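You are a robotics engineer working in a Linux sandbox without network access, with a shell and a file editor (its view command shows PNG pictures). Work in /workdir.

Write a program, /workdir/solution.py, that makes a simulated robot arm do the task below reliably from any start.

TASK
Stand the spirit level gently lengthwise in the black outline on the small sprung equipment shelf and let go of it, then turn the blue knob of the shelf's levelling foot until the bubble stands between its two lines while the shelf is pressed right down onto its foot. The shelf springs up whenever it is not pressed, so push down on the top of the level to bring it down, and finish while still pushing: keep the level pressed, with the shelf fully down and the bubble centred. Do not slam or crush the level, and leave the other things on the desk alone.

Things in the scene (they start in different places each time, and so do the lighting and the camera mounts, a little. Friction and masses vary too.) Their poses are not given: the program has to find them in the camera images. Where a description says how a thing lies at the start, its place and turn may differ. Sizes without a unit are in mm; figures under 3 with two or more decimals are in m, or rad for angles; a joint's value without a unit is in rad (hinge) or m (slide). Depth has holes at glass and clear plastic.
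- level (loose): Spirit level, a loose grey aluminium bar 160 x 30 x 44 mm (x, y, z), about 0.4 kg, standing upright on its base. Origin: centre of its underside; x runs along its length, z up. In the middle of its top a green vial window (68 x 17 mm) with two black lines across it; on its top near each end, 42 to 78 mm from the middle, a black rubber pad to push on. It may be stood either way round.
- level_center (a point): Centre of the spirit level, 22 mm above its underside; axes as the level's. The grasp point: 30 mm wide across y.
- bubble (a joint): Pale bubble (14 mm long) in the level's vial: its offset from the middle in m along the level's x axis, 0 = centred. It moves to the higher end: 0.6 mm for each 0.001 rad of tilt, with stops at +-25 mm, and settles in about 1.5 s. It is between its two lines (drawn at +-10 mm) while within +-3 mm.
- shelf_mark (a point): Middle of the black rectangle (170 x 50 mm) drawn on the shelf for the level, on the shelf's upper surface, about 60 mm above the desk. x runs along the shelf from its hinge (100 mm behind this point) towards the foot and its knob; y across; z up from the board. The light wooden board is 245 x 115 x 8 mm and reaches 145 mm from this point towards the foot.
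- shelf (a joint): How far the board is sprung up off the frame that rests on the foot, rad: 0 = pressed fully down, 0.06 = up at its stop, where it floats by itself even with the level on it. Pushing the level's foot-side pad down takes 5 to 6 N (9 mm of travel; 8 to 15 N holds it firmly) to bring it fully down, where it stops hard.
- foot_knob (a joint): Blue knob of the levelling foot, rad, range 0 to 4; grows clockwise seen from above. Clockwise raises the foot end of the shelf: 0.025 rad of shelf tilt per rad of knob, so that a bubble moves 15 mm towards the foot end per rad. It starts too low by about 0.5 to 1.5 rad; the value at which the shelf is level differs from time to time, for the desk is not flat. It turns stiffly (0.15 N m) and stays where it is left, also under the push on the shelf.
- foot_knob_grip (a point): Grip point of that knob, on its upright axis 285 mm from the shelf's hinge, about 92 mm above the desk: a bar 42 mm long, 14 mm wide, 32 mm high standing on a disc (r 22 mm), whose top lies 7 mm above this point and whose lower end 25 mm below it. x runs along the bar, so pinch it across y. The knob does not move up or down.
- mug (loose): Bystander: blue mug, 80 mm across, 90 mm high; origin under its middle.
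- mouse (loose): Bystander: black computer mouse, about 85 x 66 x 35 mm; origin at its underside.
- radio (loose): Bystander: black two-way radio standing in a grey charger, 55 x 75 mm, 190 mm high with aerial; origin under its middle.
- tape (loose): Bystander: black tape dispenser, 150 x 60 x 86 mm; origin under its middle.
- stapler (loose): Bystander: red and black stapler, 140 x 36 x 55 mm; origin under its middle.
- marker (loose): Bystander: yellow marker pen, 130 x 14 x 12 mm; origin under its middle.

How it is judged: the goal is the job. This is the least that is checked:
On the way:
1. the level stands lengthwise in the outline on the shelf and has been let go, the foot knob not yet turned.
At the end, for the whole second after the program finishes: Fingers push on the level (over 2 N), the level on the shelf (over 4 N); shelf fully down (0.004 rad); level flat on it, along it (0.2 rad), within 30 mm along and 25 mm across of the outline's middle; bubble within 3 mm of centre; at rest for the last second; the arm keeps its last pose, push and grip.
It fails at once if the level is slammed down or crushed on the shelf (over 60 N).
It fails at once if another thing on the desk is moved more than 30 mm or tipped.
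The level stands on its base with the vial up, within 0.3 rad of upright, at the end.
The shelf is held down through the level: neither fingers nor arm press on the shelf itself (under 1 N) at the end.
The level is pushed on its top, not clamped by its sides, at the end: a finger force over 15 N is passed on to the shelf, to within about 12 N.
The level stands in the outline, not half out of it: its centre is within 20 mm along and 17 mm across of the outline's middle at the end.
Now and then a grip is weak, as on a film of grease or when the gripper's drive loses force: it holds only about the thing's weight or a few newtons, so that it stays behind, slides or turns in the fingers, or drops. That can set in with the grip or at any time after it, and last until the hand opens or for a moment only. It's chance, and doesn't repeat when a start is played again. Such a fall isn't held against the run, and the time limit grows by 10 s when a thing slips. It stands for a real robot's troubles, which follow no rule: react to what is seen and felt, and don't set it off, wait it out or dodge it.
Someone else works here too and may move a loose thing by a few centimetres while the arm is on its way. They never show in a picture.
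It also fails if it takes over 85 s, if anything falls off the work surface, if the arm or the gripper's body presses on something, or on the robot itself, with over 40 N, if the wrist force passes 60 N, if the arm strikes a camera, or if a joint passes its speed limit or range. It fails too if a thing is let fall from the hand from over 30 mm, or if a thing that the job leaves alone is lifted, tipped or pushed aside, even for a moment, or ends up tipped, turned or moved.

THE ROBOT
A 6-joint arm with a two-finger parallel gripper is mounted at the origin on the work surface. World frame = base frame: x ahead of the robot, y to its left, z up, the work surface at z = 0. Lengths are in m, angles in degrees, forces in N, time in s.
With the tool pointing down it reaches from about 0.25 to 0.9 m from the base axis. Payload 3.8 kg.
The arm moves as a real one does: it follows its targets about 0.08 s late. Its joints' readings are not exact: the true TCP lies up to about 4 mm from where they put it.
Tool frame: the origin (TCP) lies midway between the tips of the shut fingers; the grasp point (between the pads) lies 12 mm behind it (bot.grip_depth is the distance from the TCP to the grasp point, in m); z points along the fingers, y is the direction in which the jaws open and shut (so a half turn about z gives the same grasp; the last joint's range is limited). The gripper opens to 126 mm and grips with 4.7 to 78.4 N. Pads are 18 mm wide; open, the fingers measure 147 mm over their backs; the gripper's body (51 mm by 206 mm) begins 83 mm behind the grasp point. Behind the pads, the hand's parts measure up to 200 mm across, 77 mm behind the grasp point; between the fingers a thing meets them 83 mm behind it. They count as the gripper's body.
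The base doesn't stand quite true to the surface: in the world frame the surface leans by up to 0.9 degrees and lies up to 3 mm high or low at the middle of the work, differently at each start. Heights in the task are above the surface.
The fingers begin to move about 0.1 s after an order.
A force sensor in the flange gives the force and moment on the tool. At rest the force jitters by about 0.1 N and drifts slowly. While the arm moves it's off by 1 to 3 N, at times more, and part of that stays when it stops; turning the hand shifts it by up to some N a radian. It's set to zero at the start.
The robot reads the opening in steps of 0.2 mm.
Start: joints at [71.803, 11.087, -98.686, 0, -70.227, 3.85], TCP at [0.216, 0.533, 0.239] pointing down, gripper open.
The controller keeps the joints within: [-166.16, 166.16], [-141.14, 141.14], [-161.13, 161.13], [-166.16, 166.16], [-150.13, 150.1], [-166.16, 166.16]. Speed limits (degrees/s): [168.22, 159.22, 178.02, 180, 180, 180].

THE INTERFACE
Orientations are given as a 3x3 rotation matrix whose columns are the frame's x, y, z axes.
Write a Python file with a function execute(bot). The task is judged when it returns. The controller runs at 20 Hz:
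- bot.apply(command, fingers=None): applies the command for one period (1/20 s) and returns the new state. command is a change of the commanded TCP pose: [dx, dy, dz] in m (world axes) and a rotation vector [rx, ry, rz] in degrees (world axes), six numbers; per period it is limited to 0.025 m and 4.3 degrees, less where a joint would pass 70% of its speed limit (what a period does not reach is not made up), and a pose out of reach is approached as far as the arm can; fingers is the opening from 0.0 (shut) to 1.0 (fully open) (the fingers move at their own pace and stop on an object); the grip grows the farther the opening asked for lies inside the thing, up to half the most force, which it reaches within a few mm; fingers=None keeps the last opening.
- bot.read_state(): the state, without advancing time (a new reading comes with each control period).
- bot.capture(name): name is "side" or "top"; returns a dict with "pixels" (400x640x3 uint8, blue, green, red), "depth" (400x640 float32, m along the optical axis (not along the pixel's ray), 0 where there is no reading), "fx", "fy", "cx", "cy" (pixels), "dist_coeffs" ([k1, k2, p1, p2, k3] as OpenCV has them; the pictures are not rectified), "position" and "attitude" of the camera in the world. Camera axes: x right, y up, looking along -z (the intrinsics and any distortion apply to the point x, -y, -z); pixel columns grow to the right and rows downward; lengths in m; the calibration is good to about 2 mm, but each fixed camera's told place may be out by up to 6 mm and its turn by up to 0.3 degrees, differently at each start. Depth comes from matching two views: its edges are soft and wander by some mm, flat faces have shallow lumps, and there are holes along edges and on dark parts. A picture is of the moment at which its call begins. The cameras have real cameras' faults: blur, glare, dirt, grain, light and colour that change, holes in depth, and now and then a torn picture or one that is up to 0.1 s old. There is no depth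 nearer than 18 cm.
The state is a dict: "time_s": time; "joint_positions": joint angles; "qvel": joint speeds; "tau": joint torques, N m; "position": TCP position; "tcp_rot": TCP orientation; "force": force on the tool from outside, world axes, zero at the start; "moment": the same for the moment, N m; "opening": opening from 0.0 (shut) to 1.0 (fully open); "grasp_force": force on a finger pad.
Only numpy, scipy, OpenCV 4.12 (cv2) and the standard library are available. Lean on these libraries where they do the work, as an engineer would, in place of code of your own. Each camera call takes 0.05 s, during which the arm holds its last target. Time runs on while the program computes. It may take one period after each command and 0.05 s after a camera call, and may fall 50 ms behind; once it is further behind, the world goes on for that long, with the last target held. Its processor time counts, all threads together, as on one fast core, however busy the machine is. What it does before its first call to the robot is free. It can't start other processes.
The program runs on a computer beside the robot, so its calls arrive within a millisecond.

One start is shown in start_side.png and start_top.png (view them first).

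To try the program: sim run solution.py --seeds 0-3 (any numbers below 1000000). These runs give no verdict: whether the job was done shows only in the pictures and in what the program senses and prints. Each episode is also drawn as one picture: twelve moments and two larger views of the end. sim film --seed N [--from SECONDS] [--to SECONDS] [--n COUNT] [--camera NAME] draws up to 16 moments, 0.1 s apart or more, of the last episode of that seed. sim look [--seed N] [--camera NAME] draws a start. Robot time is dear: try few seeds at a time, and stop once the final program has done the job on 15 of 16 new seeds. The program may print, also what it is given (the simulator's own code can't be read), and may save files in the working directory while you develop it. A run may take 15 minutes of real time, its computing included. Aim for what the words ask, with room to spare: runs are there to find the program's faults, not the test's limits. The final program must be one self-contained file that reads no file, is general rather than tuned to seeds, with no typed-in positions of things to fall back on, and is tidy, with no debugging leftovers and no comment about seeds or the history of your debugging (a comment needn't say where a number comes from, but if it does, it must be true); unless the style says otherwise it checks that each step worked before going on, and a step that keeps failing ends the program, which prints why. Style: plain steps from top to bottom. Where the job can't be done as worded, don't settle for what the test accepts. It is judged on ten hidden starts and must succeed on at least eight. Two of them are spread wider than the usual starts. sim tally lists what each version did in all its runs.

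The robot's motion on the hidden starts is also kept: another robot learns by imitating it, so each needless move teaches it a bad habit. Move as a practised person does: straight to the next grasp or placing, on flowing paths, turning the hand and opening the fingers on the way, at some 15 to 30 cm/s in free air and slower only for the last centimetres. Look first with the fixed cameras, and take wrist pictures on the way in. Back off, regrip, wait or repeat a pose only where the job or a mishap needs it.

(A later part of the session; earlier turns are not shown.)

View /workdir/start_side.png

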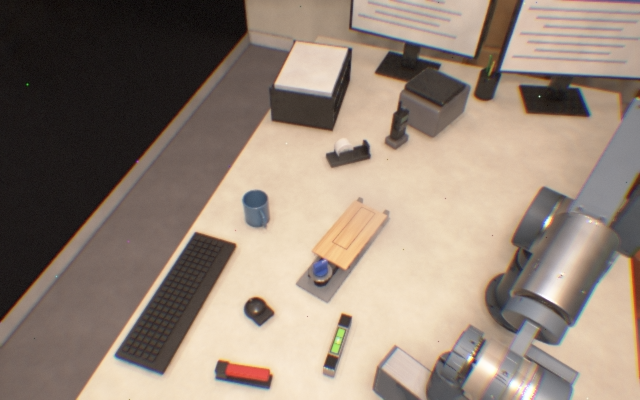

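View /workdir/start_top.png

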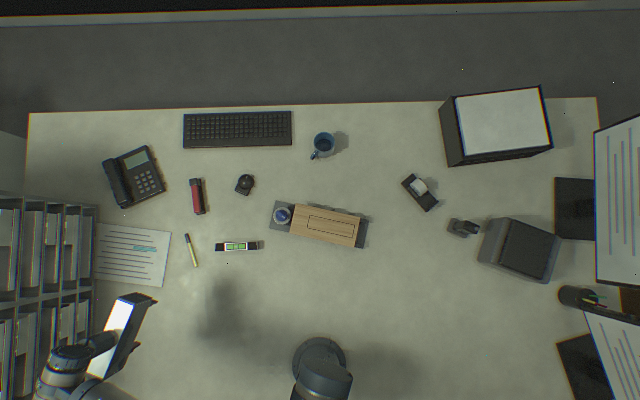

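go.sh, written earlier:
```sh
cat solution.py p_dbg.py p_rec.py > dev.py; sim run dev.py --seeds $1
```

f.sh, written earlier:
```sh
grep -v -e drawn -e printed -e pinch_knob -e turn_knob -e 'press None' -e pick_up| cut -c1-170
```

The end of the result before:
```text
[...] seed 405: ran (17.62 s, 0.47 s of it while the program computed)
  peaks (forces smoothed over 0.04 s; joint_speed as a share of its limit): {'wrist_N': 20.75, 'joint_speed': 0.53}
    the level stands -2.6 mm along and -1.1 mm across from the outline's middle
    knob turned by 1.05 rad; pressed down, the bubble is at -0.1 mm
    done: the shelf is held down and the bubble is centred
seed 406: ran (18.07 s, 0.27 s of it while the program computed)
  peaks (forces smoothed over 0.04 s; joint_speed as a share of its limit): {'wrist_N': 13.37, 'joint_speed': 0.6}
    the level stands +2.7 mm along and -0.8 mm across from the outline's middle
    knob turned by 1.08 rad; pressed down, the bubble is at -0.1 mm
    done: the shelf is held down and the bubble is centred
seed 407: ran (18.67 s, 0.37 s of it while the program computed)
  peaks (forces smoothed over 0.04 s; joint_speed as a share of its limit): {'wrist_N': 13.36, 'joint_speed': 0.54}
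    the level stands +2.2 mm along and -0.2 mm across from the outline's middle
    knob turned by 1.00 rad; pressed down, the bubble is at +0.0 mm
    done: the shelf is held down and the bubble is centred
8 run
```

```bash
cd /workdir; sed -n '1,/^# -* the arm/p' solution.py; for w in $(grep -oE '^[A-Z_]+ =|^def [a-z_]+' solution.py | sed 's/def //;s/ =//'); do [ $(grep -cw $w solution.py) -lt 2 ] && echo UNUSED $w; done; cp $(ls -t pics/film_*_400.png | head -1) pics/z.png
```

View /workdir/pics/z.png

```text
"""Stand a spirit level on a sprung shelf, level the shelf with its knob, and hold it pressed down.

The shelf floats a fixed angle above its pressed position, so the bubble on the floating shelf tells how
far to turn the knob. The press that follows is the check; if the bubble is off, the knob is turned again.

Poses are in the desk frame: the robot's base frame, tipped so that the desk top is z = 0.
A level's pose is that of the middle of its top. Lengths are in m and angles in rad unless marked otherwise.
"""
from collections import namedtuple

import cv2
import numpy as np
from scipy.optimize import least_squares
from scipy.spatial import cKDTree
from scipy.spatial.transform import Rotation
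from scipy.special import ndtr

cv2.setNumThreads(1)

UP = np.array([0.0, 0.0, 1.0])
ACROSS = np.array([0.0, 1.0, 0.0])
WORK_MIDDLE = np.array([0.5, 0.1, 0.0])  # the part of the desk that is searched
WORK_HALF = (0.38, 0.58)

# The things
LEVEL_LENGTH = 0.160
LEVEL_HEIGHT = 0.044
LEVEL_WIDTH = 0.030
PAD_OFFSET = 0.060        # from the middle of the level to the middle of a rubber pad
HINGE_OFFSET = 0.100      # from the middle of the outline back to the hinge
KNOB_OFFSET = 0.185       # from the middle of the outline on to the knob's axis
BOARD_MIDDLE = 0.0225     # from the middle of the outline on to the middle of the board
BOARD_HEIGHT = 0.064      # of the floating board at the outline
KNOB_TOP = 0.099
KNOB_WIDTH = 0.014
START_SLOPE = 0.035       # of the floating board, with the foot as low as it usually starts
SPRING_ANGLE = 0.06
BUBBLE_PER_TURN = 0.015   # bubble travel per rad of knob
BUBBLE_SPRING = 0.0377    # bubble travel from the firmly pressed shelf to the floating one
BUBBLE_STOP = 0.0243      # a reading beyond this may be the bubble resting on its stop
BLIND_TURN = 0.7          # middle of the turns, 0.5 to 0.9, that can be due when the floating bubble is on its stop

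# The robot
PERIOD = 0.05
FULL_OPENING = 0.126
BODY_THICKNESS = 0.051
WRIST_RANGE = np.radians(145)  # to either side of the arm's own direction
FINGERS_DOWN = np.diag([1.0, -1.0, -1.0])

# The job
LEVEL_OPENING = 0.056
GRASP_DEPTH = 0.025       # fingertips below the top of the level
CARRY_CLEARANCE = 0.022   # underside of the carried level above the knob
KNOB_OPENING = 0.040
KNOB_GRASP_DEPTH = 0.017  # fingertips below the top of the knob
KNOB_RATE = 1.0           # rad/s
FIRM_GRIP = 15.0          # N
PRESS_FORCE = 11.5        # N
BUBBLE_TOLERANCE = 0.0018
TRIES = 4

Pose = namedtuple("Pose", "p R")
Sighting = namedtuple("Sighting", "pose bubble weight")  # bubble is None if it could not be made out


class StepFailed(Exception):
    pass


# ---------------------------------------------------------------- geometry

def turn(axis, angle):
    return Rotation.from_rotvec(np.asarray(axis, float) * angle).as_matrix()


def yaw_of(R):
    return np.arctan2(R[1, 0], R[0, 0])


def wrap(angle, period=2 * np.pi):
    return (angle + period / 2) % period - period / 2


def moved(pose, x=0.0, y=0.0, z=0.0, yaw=0.0, slope=0.0):
    """The pose shifted along its own axes, then turned about its z and with its x end raised by `slope`."""
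    return Pose(pose.p + pose.R @ [x, y, z], pose.R @ turn(UP, yaw) @ turn(ACROSS, -slope))


def seen_from(pose, points):
    return (points - pose.p) @ pose.R


def at_height(point, height):
    return np.array([point[0], point[1], height])


def flat_pose(point, height, yaw=0.0):
    return Pose(at_height(point, height), turn(UP, yaw))


def facing(pose, yaw):
    """Of the two poses that describe a symmetric bar, the one whose x is nearer the given direction."""
    return pose if np.cos(yaw_of(pose.R) - yaw) >= 0 else moved(pose, yaw=np.pi)


def mean_pose(poses, weights=None):
    turns = Rotation.from_matrix([pose.R for pose in poses])
    return Pose(np.average([pose.p for pose in poses], 0, weights), turns.mean(weights).as_matrix())


def fit_plane(points, pose):
    """The pose, lifted and tipped onto the plane through most of the points."""
    local = seen_from(pose, points)
    terms = np.c_[local[:, :2], np.ones(len(local))]
    keep = np.ones(len(local), bool)
    for _ in range(4):
        slope_x, slope_y, lift = plane = np.linalg.lstsq(terms[keep], local[keep, 2], rcond=None)[0]
        error = local[:, 2] - terms @ plane
        keep = np.abs(error) < 2.5 * error[keep].std()
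    return Pose(moved(pose, z=lift).p, pose.R @ turn([slope_y, -slope_x, 0], 1))


def grid(half_x, half_y, step):
    nx, ny = round(half_x / step), round(half_y / step)
    return np.meshgrid(np.arange(-nx, nx + 1) * step, np.arange(-ny, ny + 1) * step)


def box(x, y, half_x, half_y):
    return (np.abs(x) <= half_x) & (np.abs(y) <= half_y)


def smoothstep(x):
    x = np.clip(x, 0, 1)
    return x * x * (3 - 2 * x)


def rounded_path(corners, radius):
    """Evenly spaced points on a polyline whose corners are rounded, and their distances along it."""
    points = [corners[:1]]
    t = np.linspace(0, 1, 40)[:, None]
    for i in range(1, len(corners) - 1):
        ends = []
        for j in (i - 1, i + 1):
            leg = corners[j] - corners[i]
            share = 0.9 if j in (0, len(corners) - 1) else 0.5
            ends.append(corners[i] + leg * min(share, radius / max(np.linalg.norm(leg), 1e-9)))
        points.append((1 - t) ** 2 * ends[0] + 2 * t * (1 - t) * corners[i] + t ** 2 * ends[1])
    points = np.vstack(points + [corners[-1:]])
    along = np.r_[0, np.cumsum(np.linalg.norm(np.diff(points, axis=0), axis=1) + 1e-7)]
    even = np.linspace(0, along[-1], 200)
    return np.column_stack([np.interp(even, along, axis) for axis in points.T]), even


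# ---------------------------------------------------------------- the cameras

class Camera:
    """A fixed camera with its latest picture."""

    def __init__(self, bot, name):
        self.bot, self.name = bot, name
        shot = self.shoot_still()
        self.pose = Pose(np.array(shot["position"]), np.array(shot["attitude"]))
        self.K = np.array([[shot["fx"], 0, shot["cx"]], [0, shot["fy"], shot["cy"]], [0, 0, 1]])
        self.distortion = np.array(shot["dist_coeffs"], float)
        rows, cols = self.depth.shape
        coarse = np.dstack(np.meshgrid(np.arange(1.5, cols, 4), np.arange(1.5, rows, 4)))
        rays = cv2.undistortPoints(coarse.reshape(-1, 1, 2), self.K, self.distortion).reshape(coarse.shape)
        rays = cv2.resize(rays, (cols, rows))
        self.rays = np.dstack([rays[..., 0], -rays[..., 1], -np.ones((rows, cols))])

    def keep(self, pixels, depth):
        self.colour = pixels.astype(np.float32)
        self.depth = np.where(depth > 0, depth, np.nan).astype(np.float32)

    def shoot(self):
        shot = self.bot.capture(self.name)
        self.keep(shot["pixels"], shot["depth"])

    def shoot_still(self):
        """Keep the median of three pictures, which has less grain and no tear. Returns the last of them."""
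        shots = [self.bot.capture(self.name) for _ in range(3)]
        triples = [[shot[key] for shot in shots] for key in ("pixels", "depth")]
        self.keep(*[np.clip(c, np.minimum(a, b), np.maximum(a, b)) for a, b, c in triples])
        return shots[-1]

    def project(self, points):
        local = seen_from(self.pose, points)
        x, y = -local[..., 0] / local[..., 2], local[..., 1] / local[..., 2]
        k1, k2, p1, p2, k3 = self.distortion
        r2 = x * x + y * y
        radial = 1 + r2 * (k1 + r2 * (k2 + r2 * k3))
        u = x * radial + 2 * p1 * x * y + p2 * (r2 + 2 * x * x)
        v = y * radial + 2 * p2 * x * y + p1 * (r2 + 2 * y * y)
        return np.float32(u * self.K[0, 0] + self.K[0, 2]), np.float32(v * self.K[1, 1] + self.K[1, 2])

    def plan_view(self, pose, half_x, half_y, step):
        """Colour, and height over the pose's xy plane, of what is seen at each cell of that plane."""
        cells = pose.p + np.dstack(grid(half_x, half_y, step)) @ pose.R[:, :2].T
        u, v = self.project(cells)
        colour = cv2.remap(self.colour, u, v, cv2.INTER_LINEAR)
        depth = cv2.remap(self.depth, u, v, cv2.INTER_NEAREST, borderValue=np.nan)
        cell_depth = -seen_from(self.pose, cells)[..., 2]
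        return colour, (1 - depth / cell_depth) * seen_from(pose, self.pose.p)[2]

    def patch(self, pose, half_x, half_y):
        """The pixels aimed at a rectangle of the pose's xy plane: where they meet it, colours, depth points."""
        u, v = self.project(np.array([moved(pose, a * half_x, b * half_y).p for a in (-1, 1) for b in (-1, 1)]))
        window = np.s_[max(int(v.min()), 0):max(int(v.max()) + 2, 0), max(int(u.min()), 0):max(int(u.max()) + 2, 0)]
        rays = self.rays[window].reshape(-1, 3) @ self.pose.R.T
        eye, local_rays = seen_from(pose, self.pose.p), rays @ pose.R
        hits = eye[:2] - local_rays[:, :2] * (eye[2] / local_rays[:, 2:])
        inside = box(*hits.T, half_x, half_y)
        points = self.pose.p + rays * self.depth[window].reshape(-1, 1)
        return hits[inside], self.colour[window].reshape(-1, 3)[inside], points[inside]

    def surface(self, pose, half_x, half_y):
        """The pose, laid on the flat surface that is seen near its xy plane."""
        points = self.patch(pose, half_x, half_y)[2]
        points = points[np.abs(seen_from(pose, points)[:, 2]) < 0.025]
        if len(points) < 200:
            raise StepFailed(f"the {self.name} camera has too little depth of the desk or the shelf")
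        return fit_plane(points[::1 + len(points) // 5000], pose)


# ---------------------------------------------------------------- matching and fitting

def best_match(layers, templates, pose, step, yaws_degrees):
    """Slide and turn square templates over plan-view layers; returns the best pose and its score."""
    best = (-np.inf,)
    size = len(templates[0])
    for yaw in yaws_degrees:
        spin = cv2.getRotationMatrix2D(((size - 1) / 2,) * 2, -float(yaw), 1)
        turned = [cv2.warpAffine(np.float32(template), spin, (size, size)) for template in templates]
        scores = sum(cv2.matchTemplate(np.float32(a), b, cv2.TM_CCORR) for a, b in zip(layers, turned))
        _, score, _, cell = cv2.minMaxLoc(scores)
        if score > best[0]:
            best = score, (cell - (np.array(scores.shape[::-1]) - 1) / 2) * step, np.radians(yaw)
    score, shift, yaw = best
    return moved(pose, *shift, yaw=yaw), score


def solid(height, band):
    """+1 where something lies in the plane, -1 where the view passes through it, 0 where it is hidden."""
    return np.float32(np.abs(height) < band) - (height <= -band)


def shape_template(inside, around):
    """Scores 1 on a solid shape with free space around it."""
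    around = around & ~inside
    return 0.6 * inside / inside.sum() - 0.4 * around / around.sum()


def soft_bar(x, half, blur):
    return ndtr((half - x) / blur) - ndtr((-half - x) / blur)


def shifted(hits, x, y, yaw):
    c, s = np.cos(yaw), np.sin(yaw)
    dx, dy = hits[:, 0] - x, hits[:, 1] - y
    return c * dx + s * dy, c * dy - s * dx


def best_mix(shapes, values):
    """What the best mix of the shapes leaves unexplained of the values, and that mix."""
    shapes = np.stack(shapes, -1)
    rows = shapes.swapaxes(-1, -2)
    mix = np.linalg.solve(rows @ shapes + 1e-3 * np.eye(shapes.shape[-1]), rows @ values[..., None])
    return values - (shapes @ mix)[..., 0], mix[..., 0]


# ---------------------------------------------------------------- seeing the shelf

def on_board(x, y, margin=0.0):
    """Which points, given from the middle of the board, lie on it."""
    return box(x, y, 0.1225 + margin, 0.0575 + margin)


def search_shelf(camera, plane, half_x, half_y, step, yaws_degrees):
    """Rough pose of the board's middle, from the shape of the board and of the foot at its end."""
    height = camera.plan_view(plane, half_x + 0.22, half_y + 0.22, step)[1]
    x, y = grid(0.22, 0.22, step)
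    foot = np.hypot(x + BOARD_MIDDLE - KNOB_OFFSET, y) < 0.03
    template = shape_template(on_board(x, y) | foot, box(x - 0.03, y, 0.175, 0.08))
    pose, score = best_match([solid(height, 0.028)], [template], plane, step, yaws_degrees)
    if score < 0.6:
        raise StepFailed(f"the {camera.name} camera does not show the shelf")
    return pose


def fit_outline(camera, rough, overhead):
    """Exact pose of the outline. From overhead its thin line can fall between the pixels, so there the
    board's edges count too; seen at a slant, the board's side faces blur those edges."""
    rough = search_shelf(camera, rough, 0.028, 0.028, 0.004, range(-6, 7, 2) if overhead else [0])
    rough = moved(rough, -BOARD_MIDDLE)
    eye = camera.pose.p - rough.p
    smear = 0.007 * eye / eye[2]  # soft depth edges pull the board towards the camera
    height = camera.surface(rough, 0.085, 0.04).p[2]
    board = moved(moved(flat_pose(rough.p - smear, height, yaw_of(rough.R)), slope=START_SLOPE), BOARD_MIDDLE)

    step, half = 0.0012, 0.142
    colour = cv2.GaussianBlur(np.log(camera.plan_view(board, half, half, step)[0] + 15), (0, 0), 1)
    lines = np.minimum(cv2.morphologyEx(colour[..., 1], cv2.MORPH_BLACKHAT, np.ones((9, 9))), 0.25)
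    wood = colour[..., 2] - colour[..., 0]
    wood = np.minimum(wood, np.median(wood[box(*grid(half, half, step), 0.1, 0.04)]))
    x, y = grid(half - 0.01, half - 0.01, step)
    outline = box(x + BOARD_MIDDLE, y, 0.0862, 0.0262) & ~box(x + BOARD_MIDDLE, y, 0.0838, 0.0238)
    outline = outline * np.where(np.abs(y) < 0.023, 3, 1)  # the short ends alone fix the lengthwise place
    border = np.where(on_board(x, y), 1, -1) * (on_board(x, y, 0.006) & ~on_board(x, y, -0.006))
    border = border * np.where(np.abs(y) < 0.05, 2, 1)
    templates = [outline / outline.sum(), (1.5 if overhead else 0.1) * border / np.abs(border).sum()]
    templates = [cv2.GaussianBlur(template, (0, 0), 1) for template in templates]
    board, _ = best_match([lines, wood], templates, board, step, np.arange(-7, 8) * (0.5 if overhead else 0.2))
    return moved(board, -BOARD_MIDDLE)


def find_knob(cameras, mark):
    """Pose of the top of the knob's bar: its place follows from the outline, its direction from depth."""
    top = flat_pose(moved(mark, KNOB_OFFSET).p, KNOB_TOP)
    spread = np.zeros((2, 2))
    for camera, trust in zip(cameras, (0.6, 0.4)):
        x, y, z = seen_from(top, camera.patch(top, 0.05, 0.05)[2]).T
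        bar = (np.hypot(x, y) < 0.03) & (z > -0.021) & (z < 0.016)
        if bar.sum() > 15:
            spread += trust * np.cov(x[bar], y[bar], aweights=np.minimum(z[bar] + 0.021, 0.014))
    (short, long), axes = np.linalg.eigh(spread)
    if long <= 1.5 * short:
        raise StepFailed("the knob is not to be seen")
    return moved(top, yaw=np.arctan2(axes[1, 1], axes[0, 1]))


# ---------------------------------------------------------------- seeing the level

def search_level(cameras, plane, half_x, half_y, step=0.004, yaws_degrees=range(-90, 90, 5)):
    """Rough pose of the level within a part of a plane, from its shape and its green vial, and a score."""
    shape, green = [], []
    for camera in cameras:
        colour, height = camera.plan_view(plane, half_x + 0.096, half_y + 0.096, step)
        tint = (colour[..., 1] - 0.6 * colour[..., 0] - 0.4 * colour[..., 2]) / (colour[..., 1] + 10)
        shape.append(solid(height, 0.014))
        green.append(np.clip((tint - np.median(tint)) / 0.1 - 0.5, -0.5, 1) * (np.abs(height) < 0.014))
    x, y = grid(0.096, 0.096, step)
    vial = box(x, y, 0.034, 0.0085)
    templates = [shape_template(box(x, y, 0.08, 0.015), box(x, y, 0.093, 0.029)), vial / vial.sum()]
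    return best_match([np.mean(shape, 0), np.mean(green, 0)], templates, plane, step, yaws_degrees)


def unhidden(hits, height, above, margin):
    """Which of a patch's pixels are clear of everything that stands over its plane."""
    hidden = hits[height > above]
    return cKDTree(hidden).query(hits)[0] > margin if len(hidden) else np.ones(len(hits), bool)


def lay_on_top(camera, guess):
    """The guess, moved to the height and slope at which depth shows the level's top."""
    hits, _, points = camera.patch(guess, 0.11, 0.035)
    x, y, z = seen_from(guess, points).T
    strip = box(x, y, 0.072, 0.009) & (np.abs(z) < 0.05) & unhidden(hits, z, 0.05, 0.012)
    x, z = x[strip], z[strip]
    slopes, lifts = np.meshgrid(np.arange(-0.6, 0.61, 0.04), np.arange(-0.028, 0.029, 0.002))
    on_top = np.abs(z - slopes.reshape(-1, 1) * x - lifts.reshape(-1, 1)) < 0.006
    on_top = on_top[on_top.sum(1).argmax()]
    if on_top.sum() < 40:
        return guess
    slope, lift = np.polyfit(x[on_top], z[on_top], 1)
    if abs(slope) < 0.22:  # within what lumps and soft edges in the depth can feign
        slope, lift = 0.0, np.median(z[on_top])
    return moved(guess, z=lift, slope=np.arctan(slope))


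def level_drawing(hits_mm, slant, q):
    """The parts of the level's top, blurred, at each pixel and for each of blue, green and red. Sizes in mm."""
    shift_x, shift_y, turn_centirad, bubble, fringe_x, fringe_y, blur = q
    fringe = np.array([[-1.0], [0.0], [1.0]])  # the lens shifts blue and red opposite ways
    x, y = shifted(hits_mm, shift_x + fringe * fringe_x, shift_y + fringe * fringe_y, turn_centirad / 100)
    blur = np.hypot(blur, 1.0)
    parallax_x, parallax_y = 1.5 * slant  # the bubble stands a little proud of the vial
    vial_y, pad_y = soft_bar(y, 8.5, blur), soft_bar(y, 14.5, blur)
    vial = soft_bar(x, 34, blur) * vial_y
    spot = soft_bar(x + parallax_x - bubble, 6.5, blur) * soft_bar(y + parallax_y, 3.5, blur)
    lines = soft_bar(np.abs(x) - 10, 0.8, blur) * vial_y
    rim = soft_bar(x, 37, blur) * soft_bar(y, 12, blur)
    pads = [soft_bar(x - middle, 18, blur) * pad_y for middle in (-60, 60)]
    shading = [np.ones_like(x), x / 80, y / 15 * (1 - vial_y), vial * (x - x.mean()) / 34]
    return [vial, spot, lines, rim, *pads, *shading]


def fit_level(camera, guess, play_mm):
    """Fit the drawing to the pixels that nothing hides, starting within `play_mm` lengthwise of the guess.
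    Returns a Sighting, or None if it does not fit."""
    eye = seen_from(guess, camera.pose.p)
    for attempt in range(3):
        hits, colour, points = camera.patch(guess, 0.077, 0.0125)
        clear = unhidden(hits, seen_from(guess, points)[:, 2], 0.014, 0.005)
        if clear.sum() < 80:
            return None
        vial_seen = np.mean(cKDTree(hits[clear]).query(np.dstack(grid(0.034, 0.008, 0.004)))[0] < 0.003)
        if vial_seen < 0.45:
            return None
        hits_mm, values = hits[clear] * 1000, colour[clear].T

        def fit(q):
            return best_mix(level_drawing(hits_mm, eye[:2] / eye[2], q), values)

        def cost(q):
            rest, mix = fit(q)
            return np.sum(rest ** 2) * (1 if mix[:, 1].sum() > 0 else 2)  # a dark spot is a shadow, not the bubble

        def scan(q, index, choices):
            return min((np.r_[q[:index], choice, q[index + 1:]] for choice in choices), key=cost)

        bubble_places = range(-24, 25, 4)
        q = scan(np.array([0, 0, 0, 0, 0, 0, 2.0]), 3, bubble_places)
        if attempt == 0:
            q = scan(scan(q, 0, range(-play_mm, play_mm + 1, 4)), 3, bubble_places)
        q = least_squares(lambda q: np.r_[fit(q)[0].ravel(), 3 * q[4:6], 0.05 * q[3]], q,
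                          method="lm", x_scale=1.0, ftol=1e-3, max_nfev=100).x
        guess = moved(guess, q[0] / 1000, q[1] / 1000, yaw=q[2] / 100)
        if np.abs(q[:3]).max() < 2.5:
            break

    rest, mix = fit(q)
    misfit = rest.mean(0).std() / values.mean(0).std()
    (vial_blue, vial_green, _), (bubble_blue, _, bubble_red) = mix[:, :2].T
    if misfit > 0.55 or vial_green - vial_blue < 0.2 * values.mean():
        return None
    around_bubble = box(hits[:, 0] * 1000 - q[0] - q[3], hits[:, 1] * 1000, 8, 6)
    bubble_seen = around_bubble.any() and clear[around_bubble].mean() > 0.55 \
        and bubble_blue + bubble_red > 0.3 * values.mean()
    weight = vial_seen ** 4 / max(misfit, 0.25) ** 2 / np.hypot(q[6], 1.0)  # whole, well fitting and sharp
    return Sighting(guess, q[3] / 1000 if bubble_seen else None, weight)


def sight_level(cameras, guess, reach=0.0):
    """The level within `reach` of the guess in the latest pictures, as one Sighting, or None."""
    sightings = []
    for camera in cameras:
        rough = facing(search_level([camera], guess, reach, reach)[0], yaw_of(guess.R)) if reach else guess
        sightings.append(fit_level(camera, rough, 16 if reach else 4))
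    sightings = [s for s in sightings if s]
    if not sightings:
        return None
    best = max(sightings, key=lambda s: s.weight)
    sightings = [s for s in sightings if np.linalg.norm(s.pose.p - best.pose.p) < 0.015]
    readings = [(s.bubble, s.weight) for s in sightings if s.bubble is not None]
    bubble = np.average([r[0] for r in readings], weights=[r[1] for r in readings]) if readings else None
    return Sighting(mean_pose([facing(s.pose, yaw_of(guess.R)) for s in sightings], [s.weight for s in sightings]),
                    bubble, best.weight)


def look_at_level(cameras, guess, reach=0.0, careful=False):
    for camera in cameras:
        if careful:
            camera.shoot_still()
        else:
            camera.shoot()
    return sight_level(cameras, guess, reach)


def locate_level(cameras, centre, half_x, half_y, heights):
    """Pose of the level standing in a part of the desk with its top near one of the heights, or None."""
    for camera in cameras:
        found = [search_level([camera], flat_pose(centre, height), half_x, half_y) for height in heights]
        rough = max(found, key=lambda match: match[1])[0]
        laid = lay_on_top(camera, rough)
        on_desk = abs(laid.p[2] - LEVEL_HEIGHT) < 0.006
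        sighting = sight_level(cameras, flat_pose(rough.p, LEVEL_HEIGHT, yaw_of(rough.R)) if on_desk else laid, 0.02)
        if sighting:
            return sighting.pose
    return None


def level_in_hand(camera, expected):
    """Pose of the held level. Depth places it by its top and its near end, whatever shadows the hand casts;
    the drawing refines that where it agrees."""
    def local_points(pose):
        return seen_from(pose, camera.patch(pose, 0.15, 0.05)[2]).T

    eye = seen_from(expected, camera.pose.p)
    end = np.sign(eye[0]) * LEVEL_LENGTH / 2
    pose = lay_on_top(camera, expected)
    slid = np.linalg.norm(pose.p - expected.p) > 0.007 or not np.allclose(pose.R, expected.R)
    pose = pose if slid else expected
    x, y, z = local_points(pose)
    on_top = box(x - 0.56 * end, y, 0.025, 0.032) & (np.abs(z) < 0.008)
    if on_top.sum() > 30:
        smear = 0.006 * eye[1] / eye[2]  # soft depth edges pull the top towards the camera
        pose = moved(pose, y=np.percentile(y[on_top], [10, 90]).mean() - smear, z=np.median(z[on_top]) / 2)
    x, y, z = local_points(pose)
    on_end = box(x - end, y, 0.045, 0.01) & (np.abs(z + 0.018) < 0.011)
    if on_end.sum() > 15:
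        pose = moved(pose, np.median(x[on_end]) - end)
    sighting = fit_level(camera, pose, 4)
    if sighting:
        along, across, _ = seen_from(pose, sighting.pose.p)
        if box(along, across, 0.008, 0.009):
            return moved(pose, 0.6 * along, across)
    return pose


def neighbours(camera, level):
    """Depth points of the things around the level that fingers beside it could meet."""
    points = camera.patch(level, 0.14, 0.14)[2]
    x, y, z = seen_from(level, points).T
    return points[(z > -GRASP_DEPTH) & (z < 0.02) & ~box(x, y, 0.095, 0.029)]


def free_grasp_offset(obstacles, level):
    """The place along the level, as near its middle as can be, where the open fingers have room."""
    x, y, _ = seen_from(level, obstacles).T
    offsets = (0.0, 0.012, -0.012, 0.024, -0.024, 0.036, -0.036)
    return min(offsets, key=lambda offset: max(box(x - offset, y, 0.017, 0.047).sum(), 5))


def body_shift(camera, hand):
    """How far along the hand's x (z up) the camera sees the gripper's body from where the joints put it."""
    face = np.sign(seen_from(hand, camera.pose.p)[0]) * BODY_THICKNESS / 2
    x, y, z = seen_from(hand, camera.patch(moved(hand, z=0.14), 0.09, 0.14)[2]).T
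    on_face = box(x - face, y, 0.018, 0.09) & (np.abs(z - 0.145) < 0.03)
    return np.median(x[on_face]) - face if on_face.sum() > 200 else 0.0


# ---------------------------------------------------------------- the arm
UNUSED execute
```

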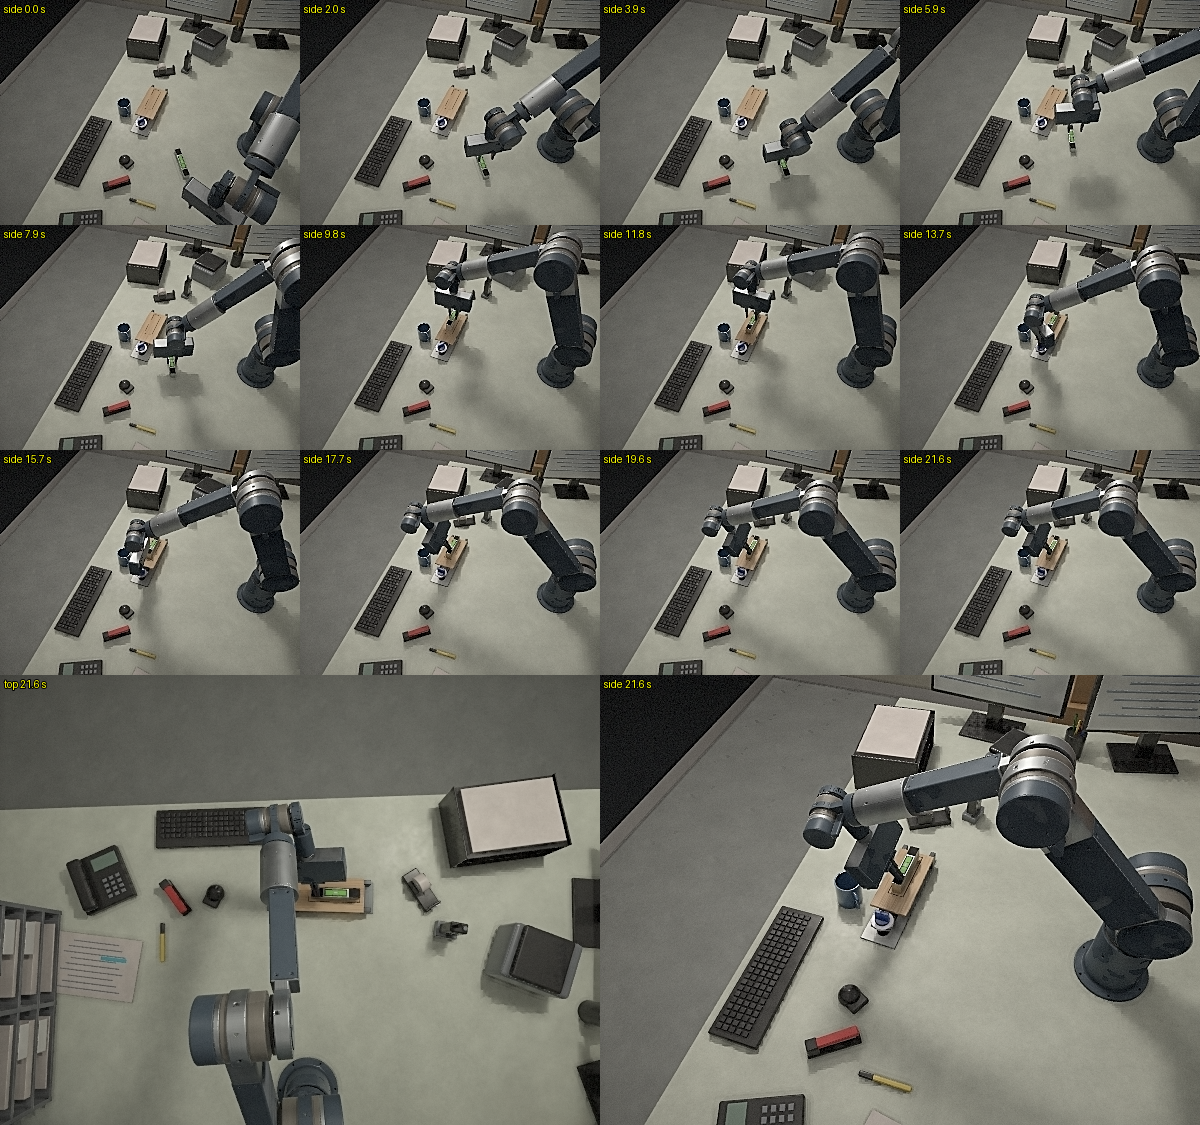

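```bash
cd /workdir; sim run solution.py --seeds 500-507 | grep -v -e printed -e drawn; sim tally solution.py | tail -8
python3 - <<'E'
import glob,os,cv2,numpy as np
T=[]
for s in list(range(400,408))+list(range(500,508)):
    im=cv2.imread(max(glob.glob(f'pics/film_*_{s}.png'),key=os.path.getmtime))[675:]
    T.append(cv2.resize(im[130:340,200:480],None,fx=1.7,fy=1.7,interpolation=cv2.INTER_CUBIC))
cv2.imwrite('pics/z.png',np.vstack([np.hstack(T[i:i+4]) for i in range(0,16,4)]))
E
```

View /workdir/pics/z.png

```text
seed 500: ran (18.17 s, 0.33 s of it while the program computed)
  peaks (forces smoothed over 0.04 s; joint_speed as a share of its limit): {'wrist_N': 23.0, 'joint_speed': 0.56}; upsets: ['level was moved 22 mm at 1.6 s']
    the level has been moved
    the level stands -0.9 mm along and -0.6 mm across from the outline's middle
    knob turned by 1.29 rad; pressed down, the bubble is at +1.1 mm
    done: the shelf is held down and the bubble is centred
seed 501: ran (18.12 s, 0.32 s of it while the program computed)
  peaks (forces smoothed over 0.04 s; joint_speed as a share of its limit): {'wrist_N': 13.57, 'joint_speed': 0.41}
    the level stands -0.3 mm along and -1.5 mm across from the outline's middle
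    knob turned by 1.12 rad; pressed down, the bubble is at -1.1 mm
    done: the shelf is held down and the bubble is centred
seed 502: ran (17.76 s, 0.41 s of it while the program computed)
  peaks (forces smoothed over 0.04 s; joint_speed as a share of its limit): {'wrist_N': 17.32, 'joint_speed': 0.56}; upsets: ['level was moved 20 mm at 1.6 s']
    the level has been moved
    the level stands -0.1 mm along and -0.5 mm across from the outline's middle
    knob turned by 1.11 rad; pressed down, the bubble is at -0.3 mm
    done: the shelf is held down and the bubble is centred
seed 503: ran (17.63 s, 0.38 s of it while the program computed)
  peaks (forces smoothed over 0.04 s; joint_speed as a share of its limit): {'wrist_N': 21.87, 'joint_speed': 0.59}
    the level stands -0.6 mm along and -0.7 mm across from the outline's middle
    knob turned by 0.90 rad; pressed down, the bubble is at +0.7 mm
    done: the shelf is held down and the bubble is centred
seed 504: ran (18.82 s, 0.38 s of it while the program computed)
  peaks (forces smoothed over 0.04 s; joint_speed as a share of its limit): {'wrist_N': 16.54, 'joint_speed': 0.59}
    the level stands +0.1 mm along and -0.5 mm across from the outline's middle
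    knob turned by 0.70 rad; pressed down, the bubble is at -0.9 mm
    done: the shelf is held down and the bubble is centred
seed 505: ran (18.62 s, 0.33 s of it while the program computed)
  peaks (forces smoothed over 0.04 s; joint_speed as a share of its limit): {'wrist_N': 12.72, 'joint_speed': 0.62}
    the level stands +0.8 mm along and +1.6 mm across from the outline's middle
    knob turned by 0.70 rad; pressed down, the bubble is at -1.7 mm
    done: the shelf is held down and the bubble is centred
seed 506: ran (19.34 s, 0.44 s of it while the program computed)
  peaks (forces smoothed over 0.04 s; joint_speed as a share of its limit): {'wrist_N': 18.14, 'joint_speed': 0.61}; upsets: ['level was moved 34 mm at 2.0 s']
    the level has been moved
    the level stands -6.7 mm along and -1.9 mm across from the outline's middle
    knob turned by 1.00 rad; pressed down, the bubble is at +0.1 mm
    done: the shelf is held down and the bubble is centred
seed 507: ran (17.76 s, 0.26 s of it while the program computed)
  peaks (forces smoothed over 0.04 s; joint_speed as a share of its limit): {'wrist_N': 11.77, 'joint_speed': 0.66}
    the level stands +0.0 mm along and -1.3 mm across from the outline's middle
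    knob turned by 1.09 rad; pressed down, the bubble is at -1.3 mm
    done: the shelf is held down and the bubble is centred
8 run
version 16, solution.py: 8 runs, on seeds 100-107; peak wrist force 24 N, highest fall 0 mm, largest shift of a thing to be left alone 0 mm
version 17, dev.py: 4 runs, on seeds 100-102,105; peak wrist force 22 N, highest fall 1 mm, largest shift of a thing to be left alone 0 mm
version 18, solution.py: 8 runs, on seeds 200-207; peak wrist force 19 N, highest fall 0 mm, largest shift of a thing to be left alone 0 mm
version 19, dev.py: 1 runs, on seeds 202; peak wrist force 10 N, highest fall 0 mm, largest shift of a thing to be left alone 0 mm
version 20, dev.py: 4 runs, on seeds 101,202,303-304; peak wrist force 62 N, highest fall 0 mm, largest shift of a thing to be left alone 0 mm
version 21, solution.py: 8 runs, on seeds 300-307; peak wrist force 62 N, highest fall 0 mm, largest shift of a thing to be left alone 0 mm
version 22, solution.py: 2 runs, on seeds 303-304; peak wrist force 19 N, highest fall 0 mm, largest shift of a thing to be left alone 0 mm
version 23, solution.py as it stands: 16 runs, on seeds 400-407,500-507; peak wrist force 23 N, highest fall 41 mm, largest shift of a thing to be left alone 0 mm
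```

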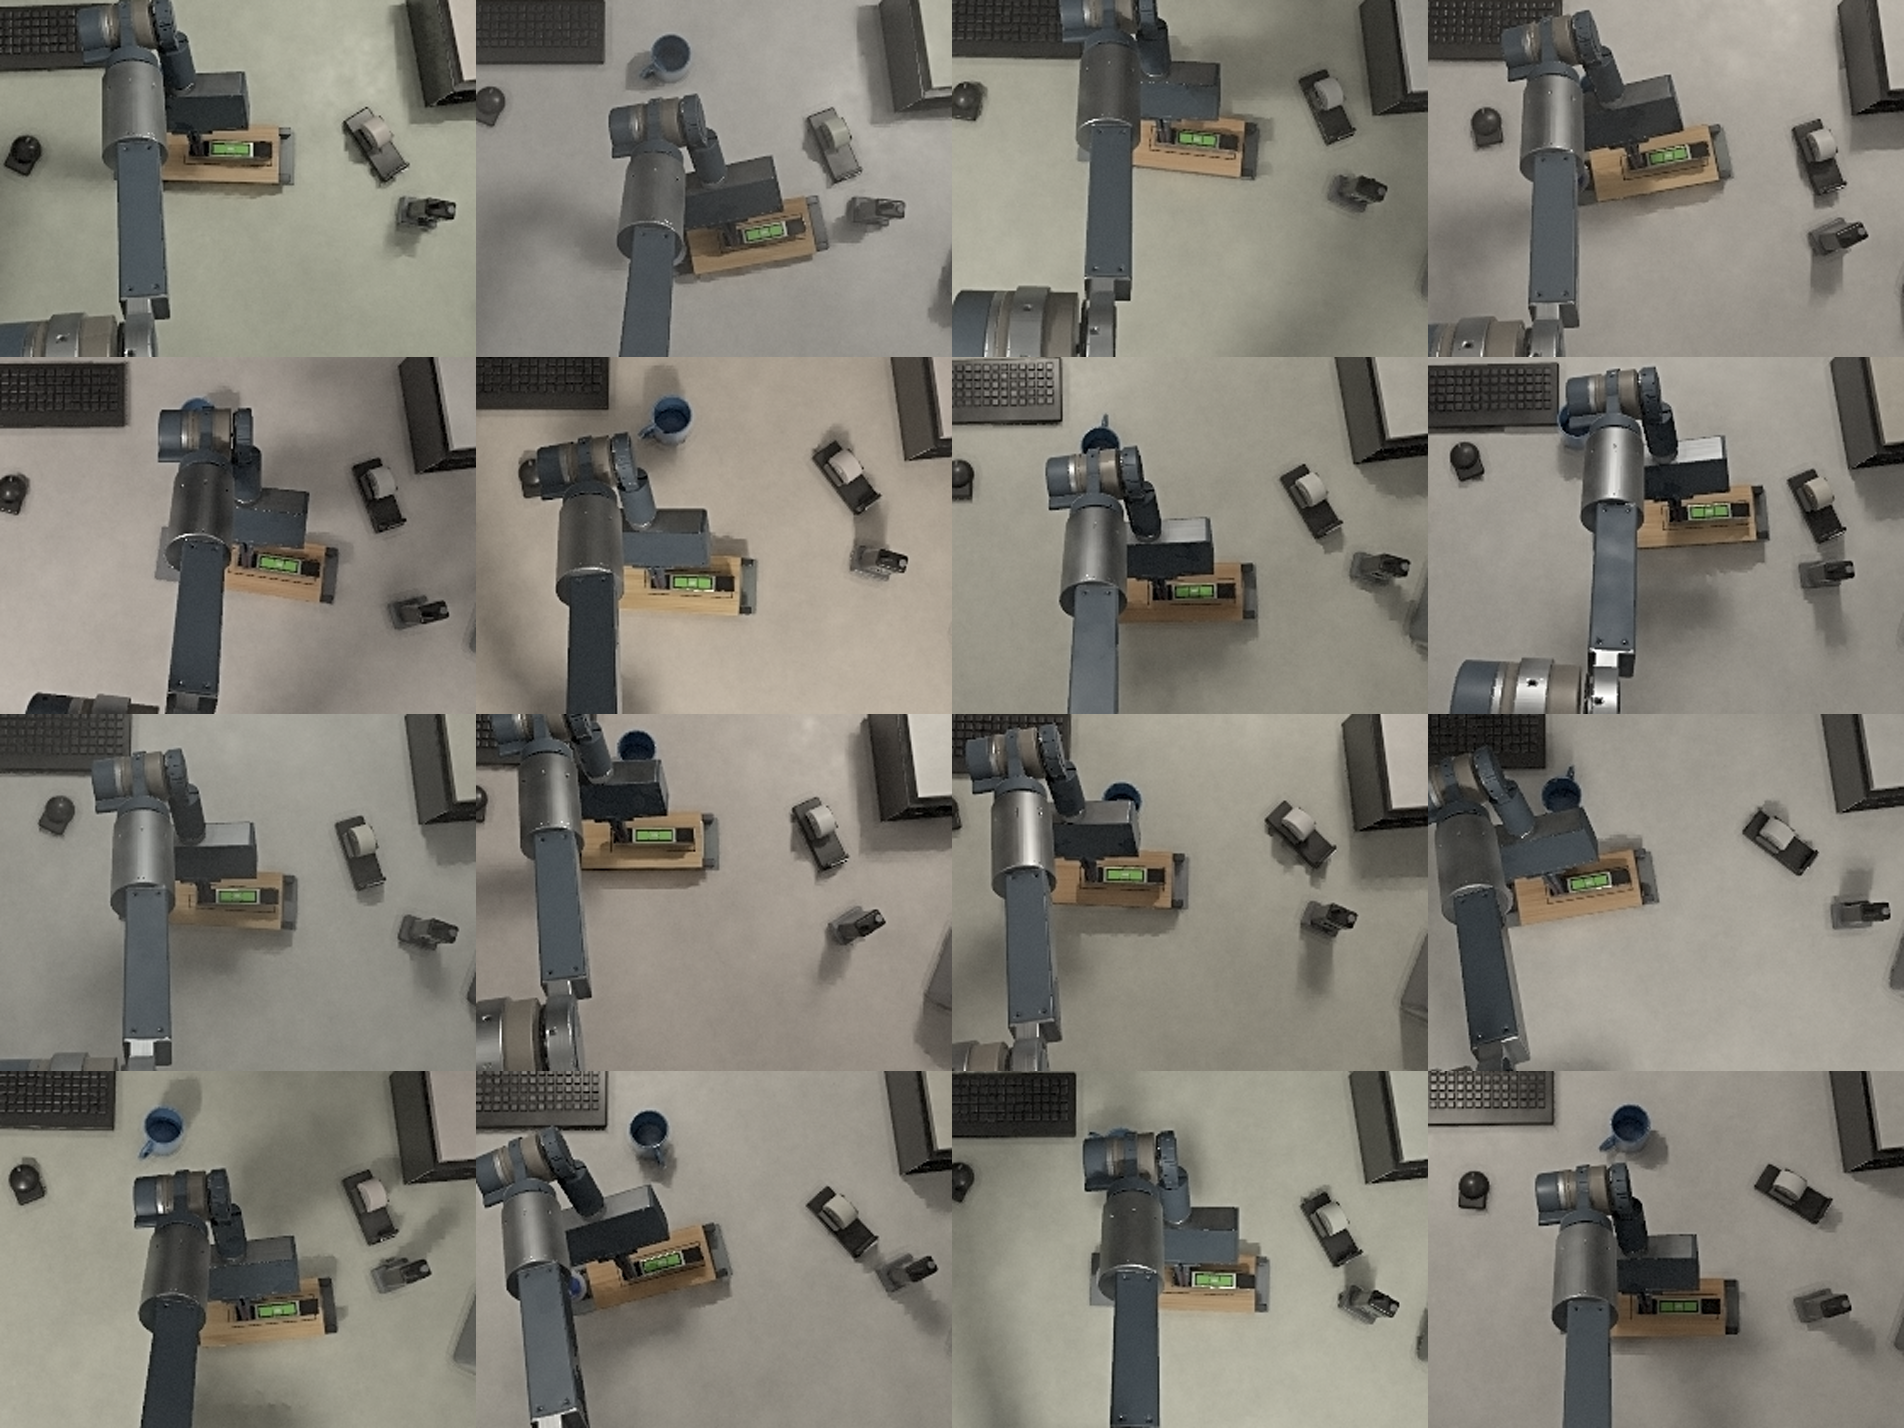

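```bash
cd /workdir; rm -rf data __pycache__ p_*.py t[0-9]*.py e[0-9]*.py ed.py dev.py inj.py cap.py v.py v2.py lg.py sh.py go.sh f.sh; ls; sim tally solution.py | tail -1
```

```text
pics
solution.py
start_side.png
start_top.png
version 23, solution.py as it stands: 16 runs, on seeds 400-407,500-507; peak wrist force 23 N, highest fall 41 mm, largest shift of a thing to be left alone 0 mm
```

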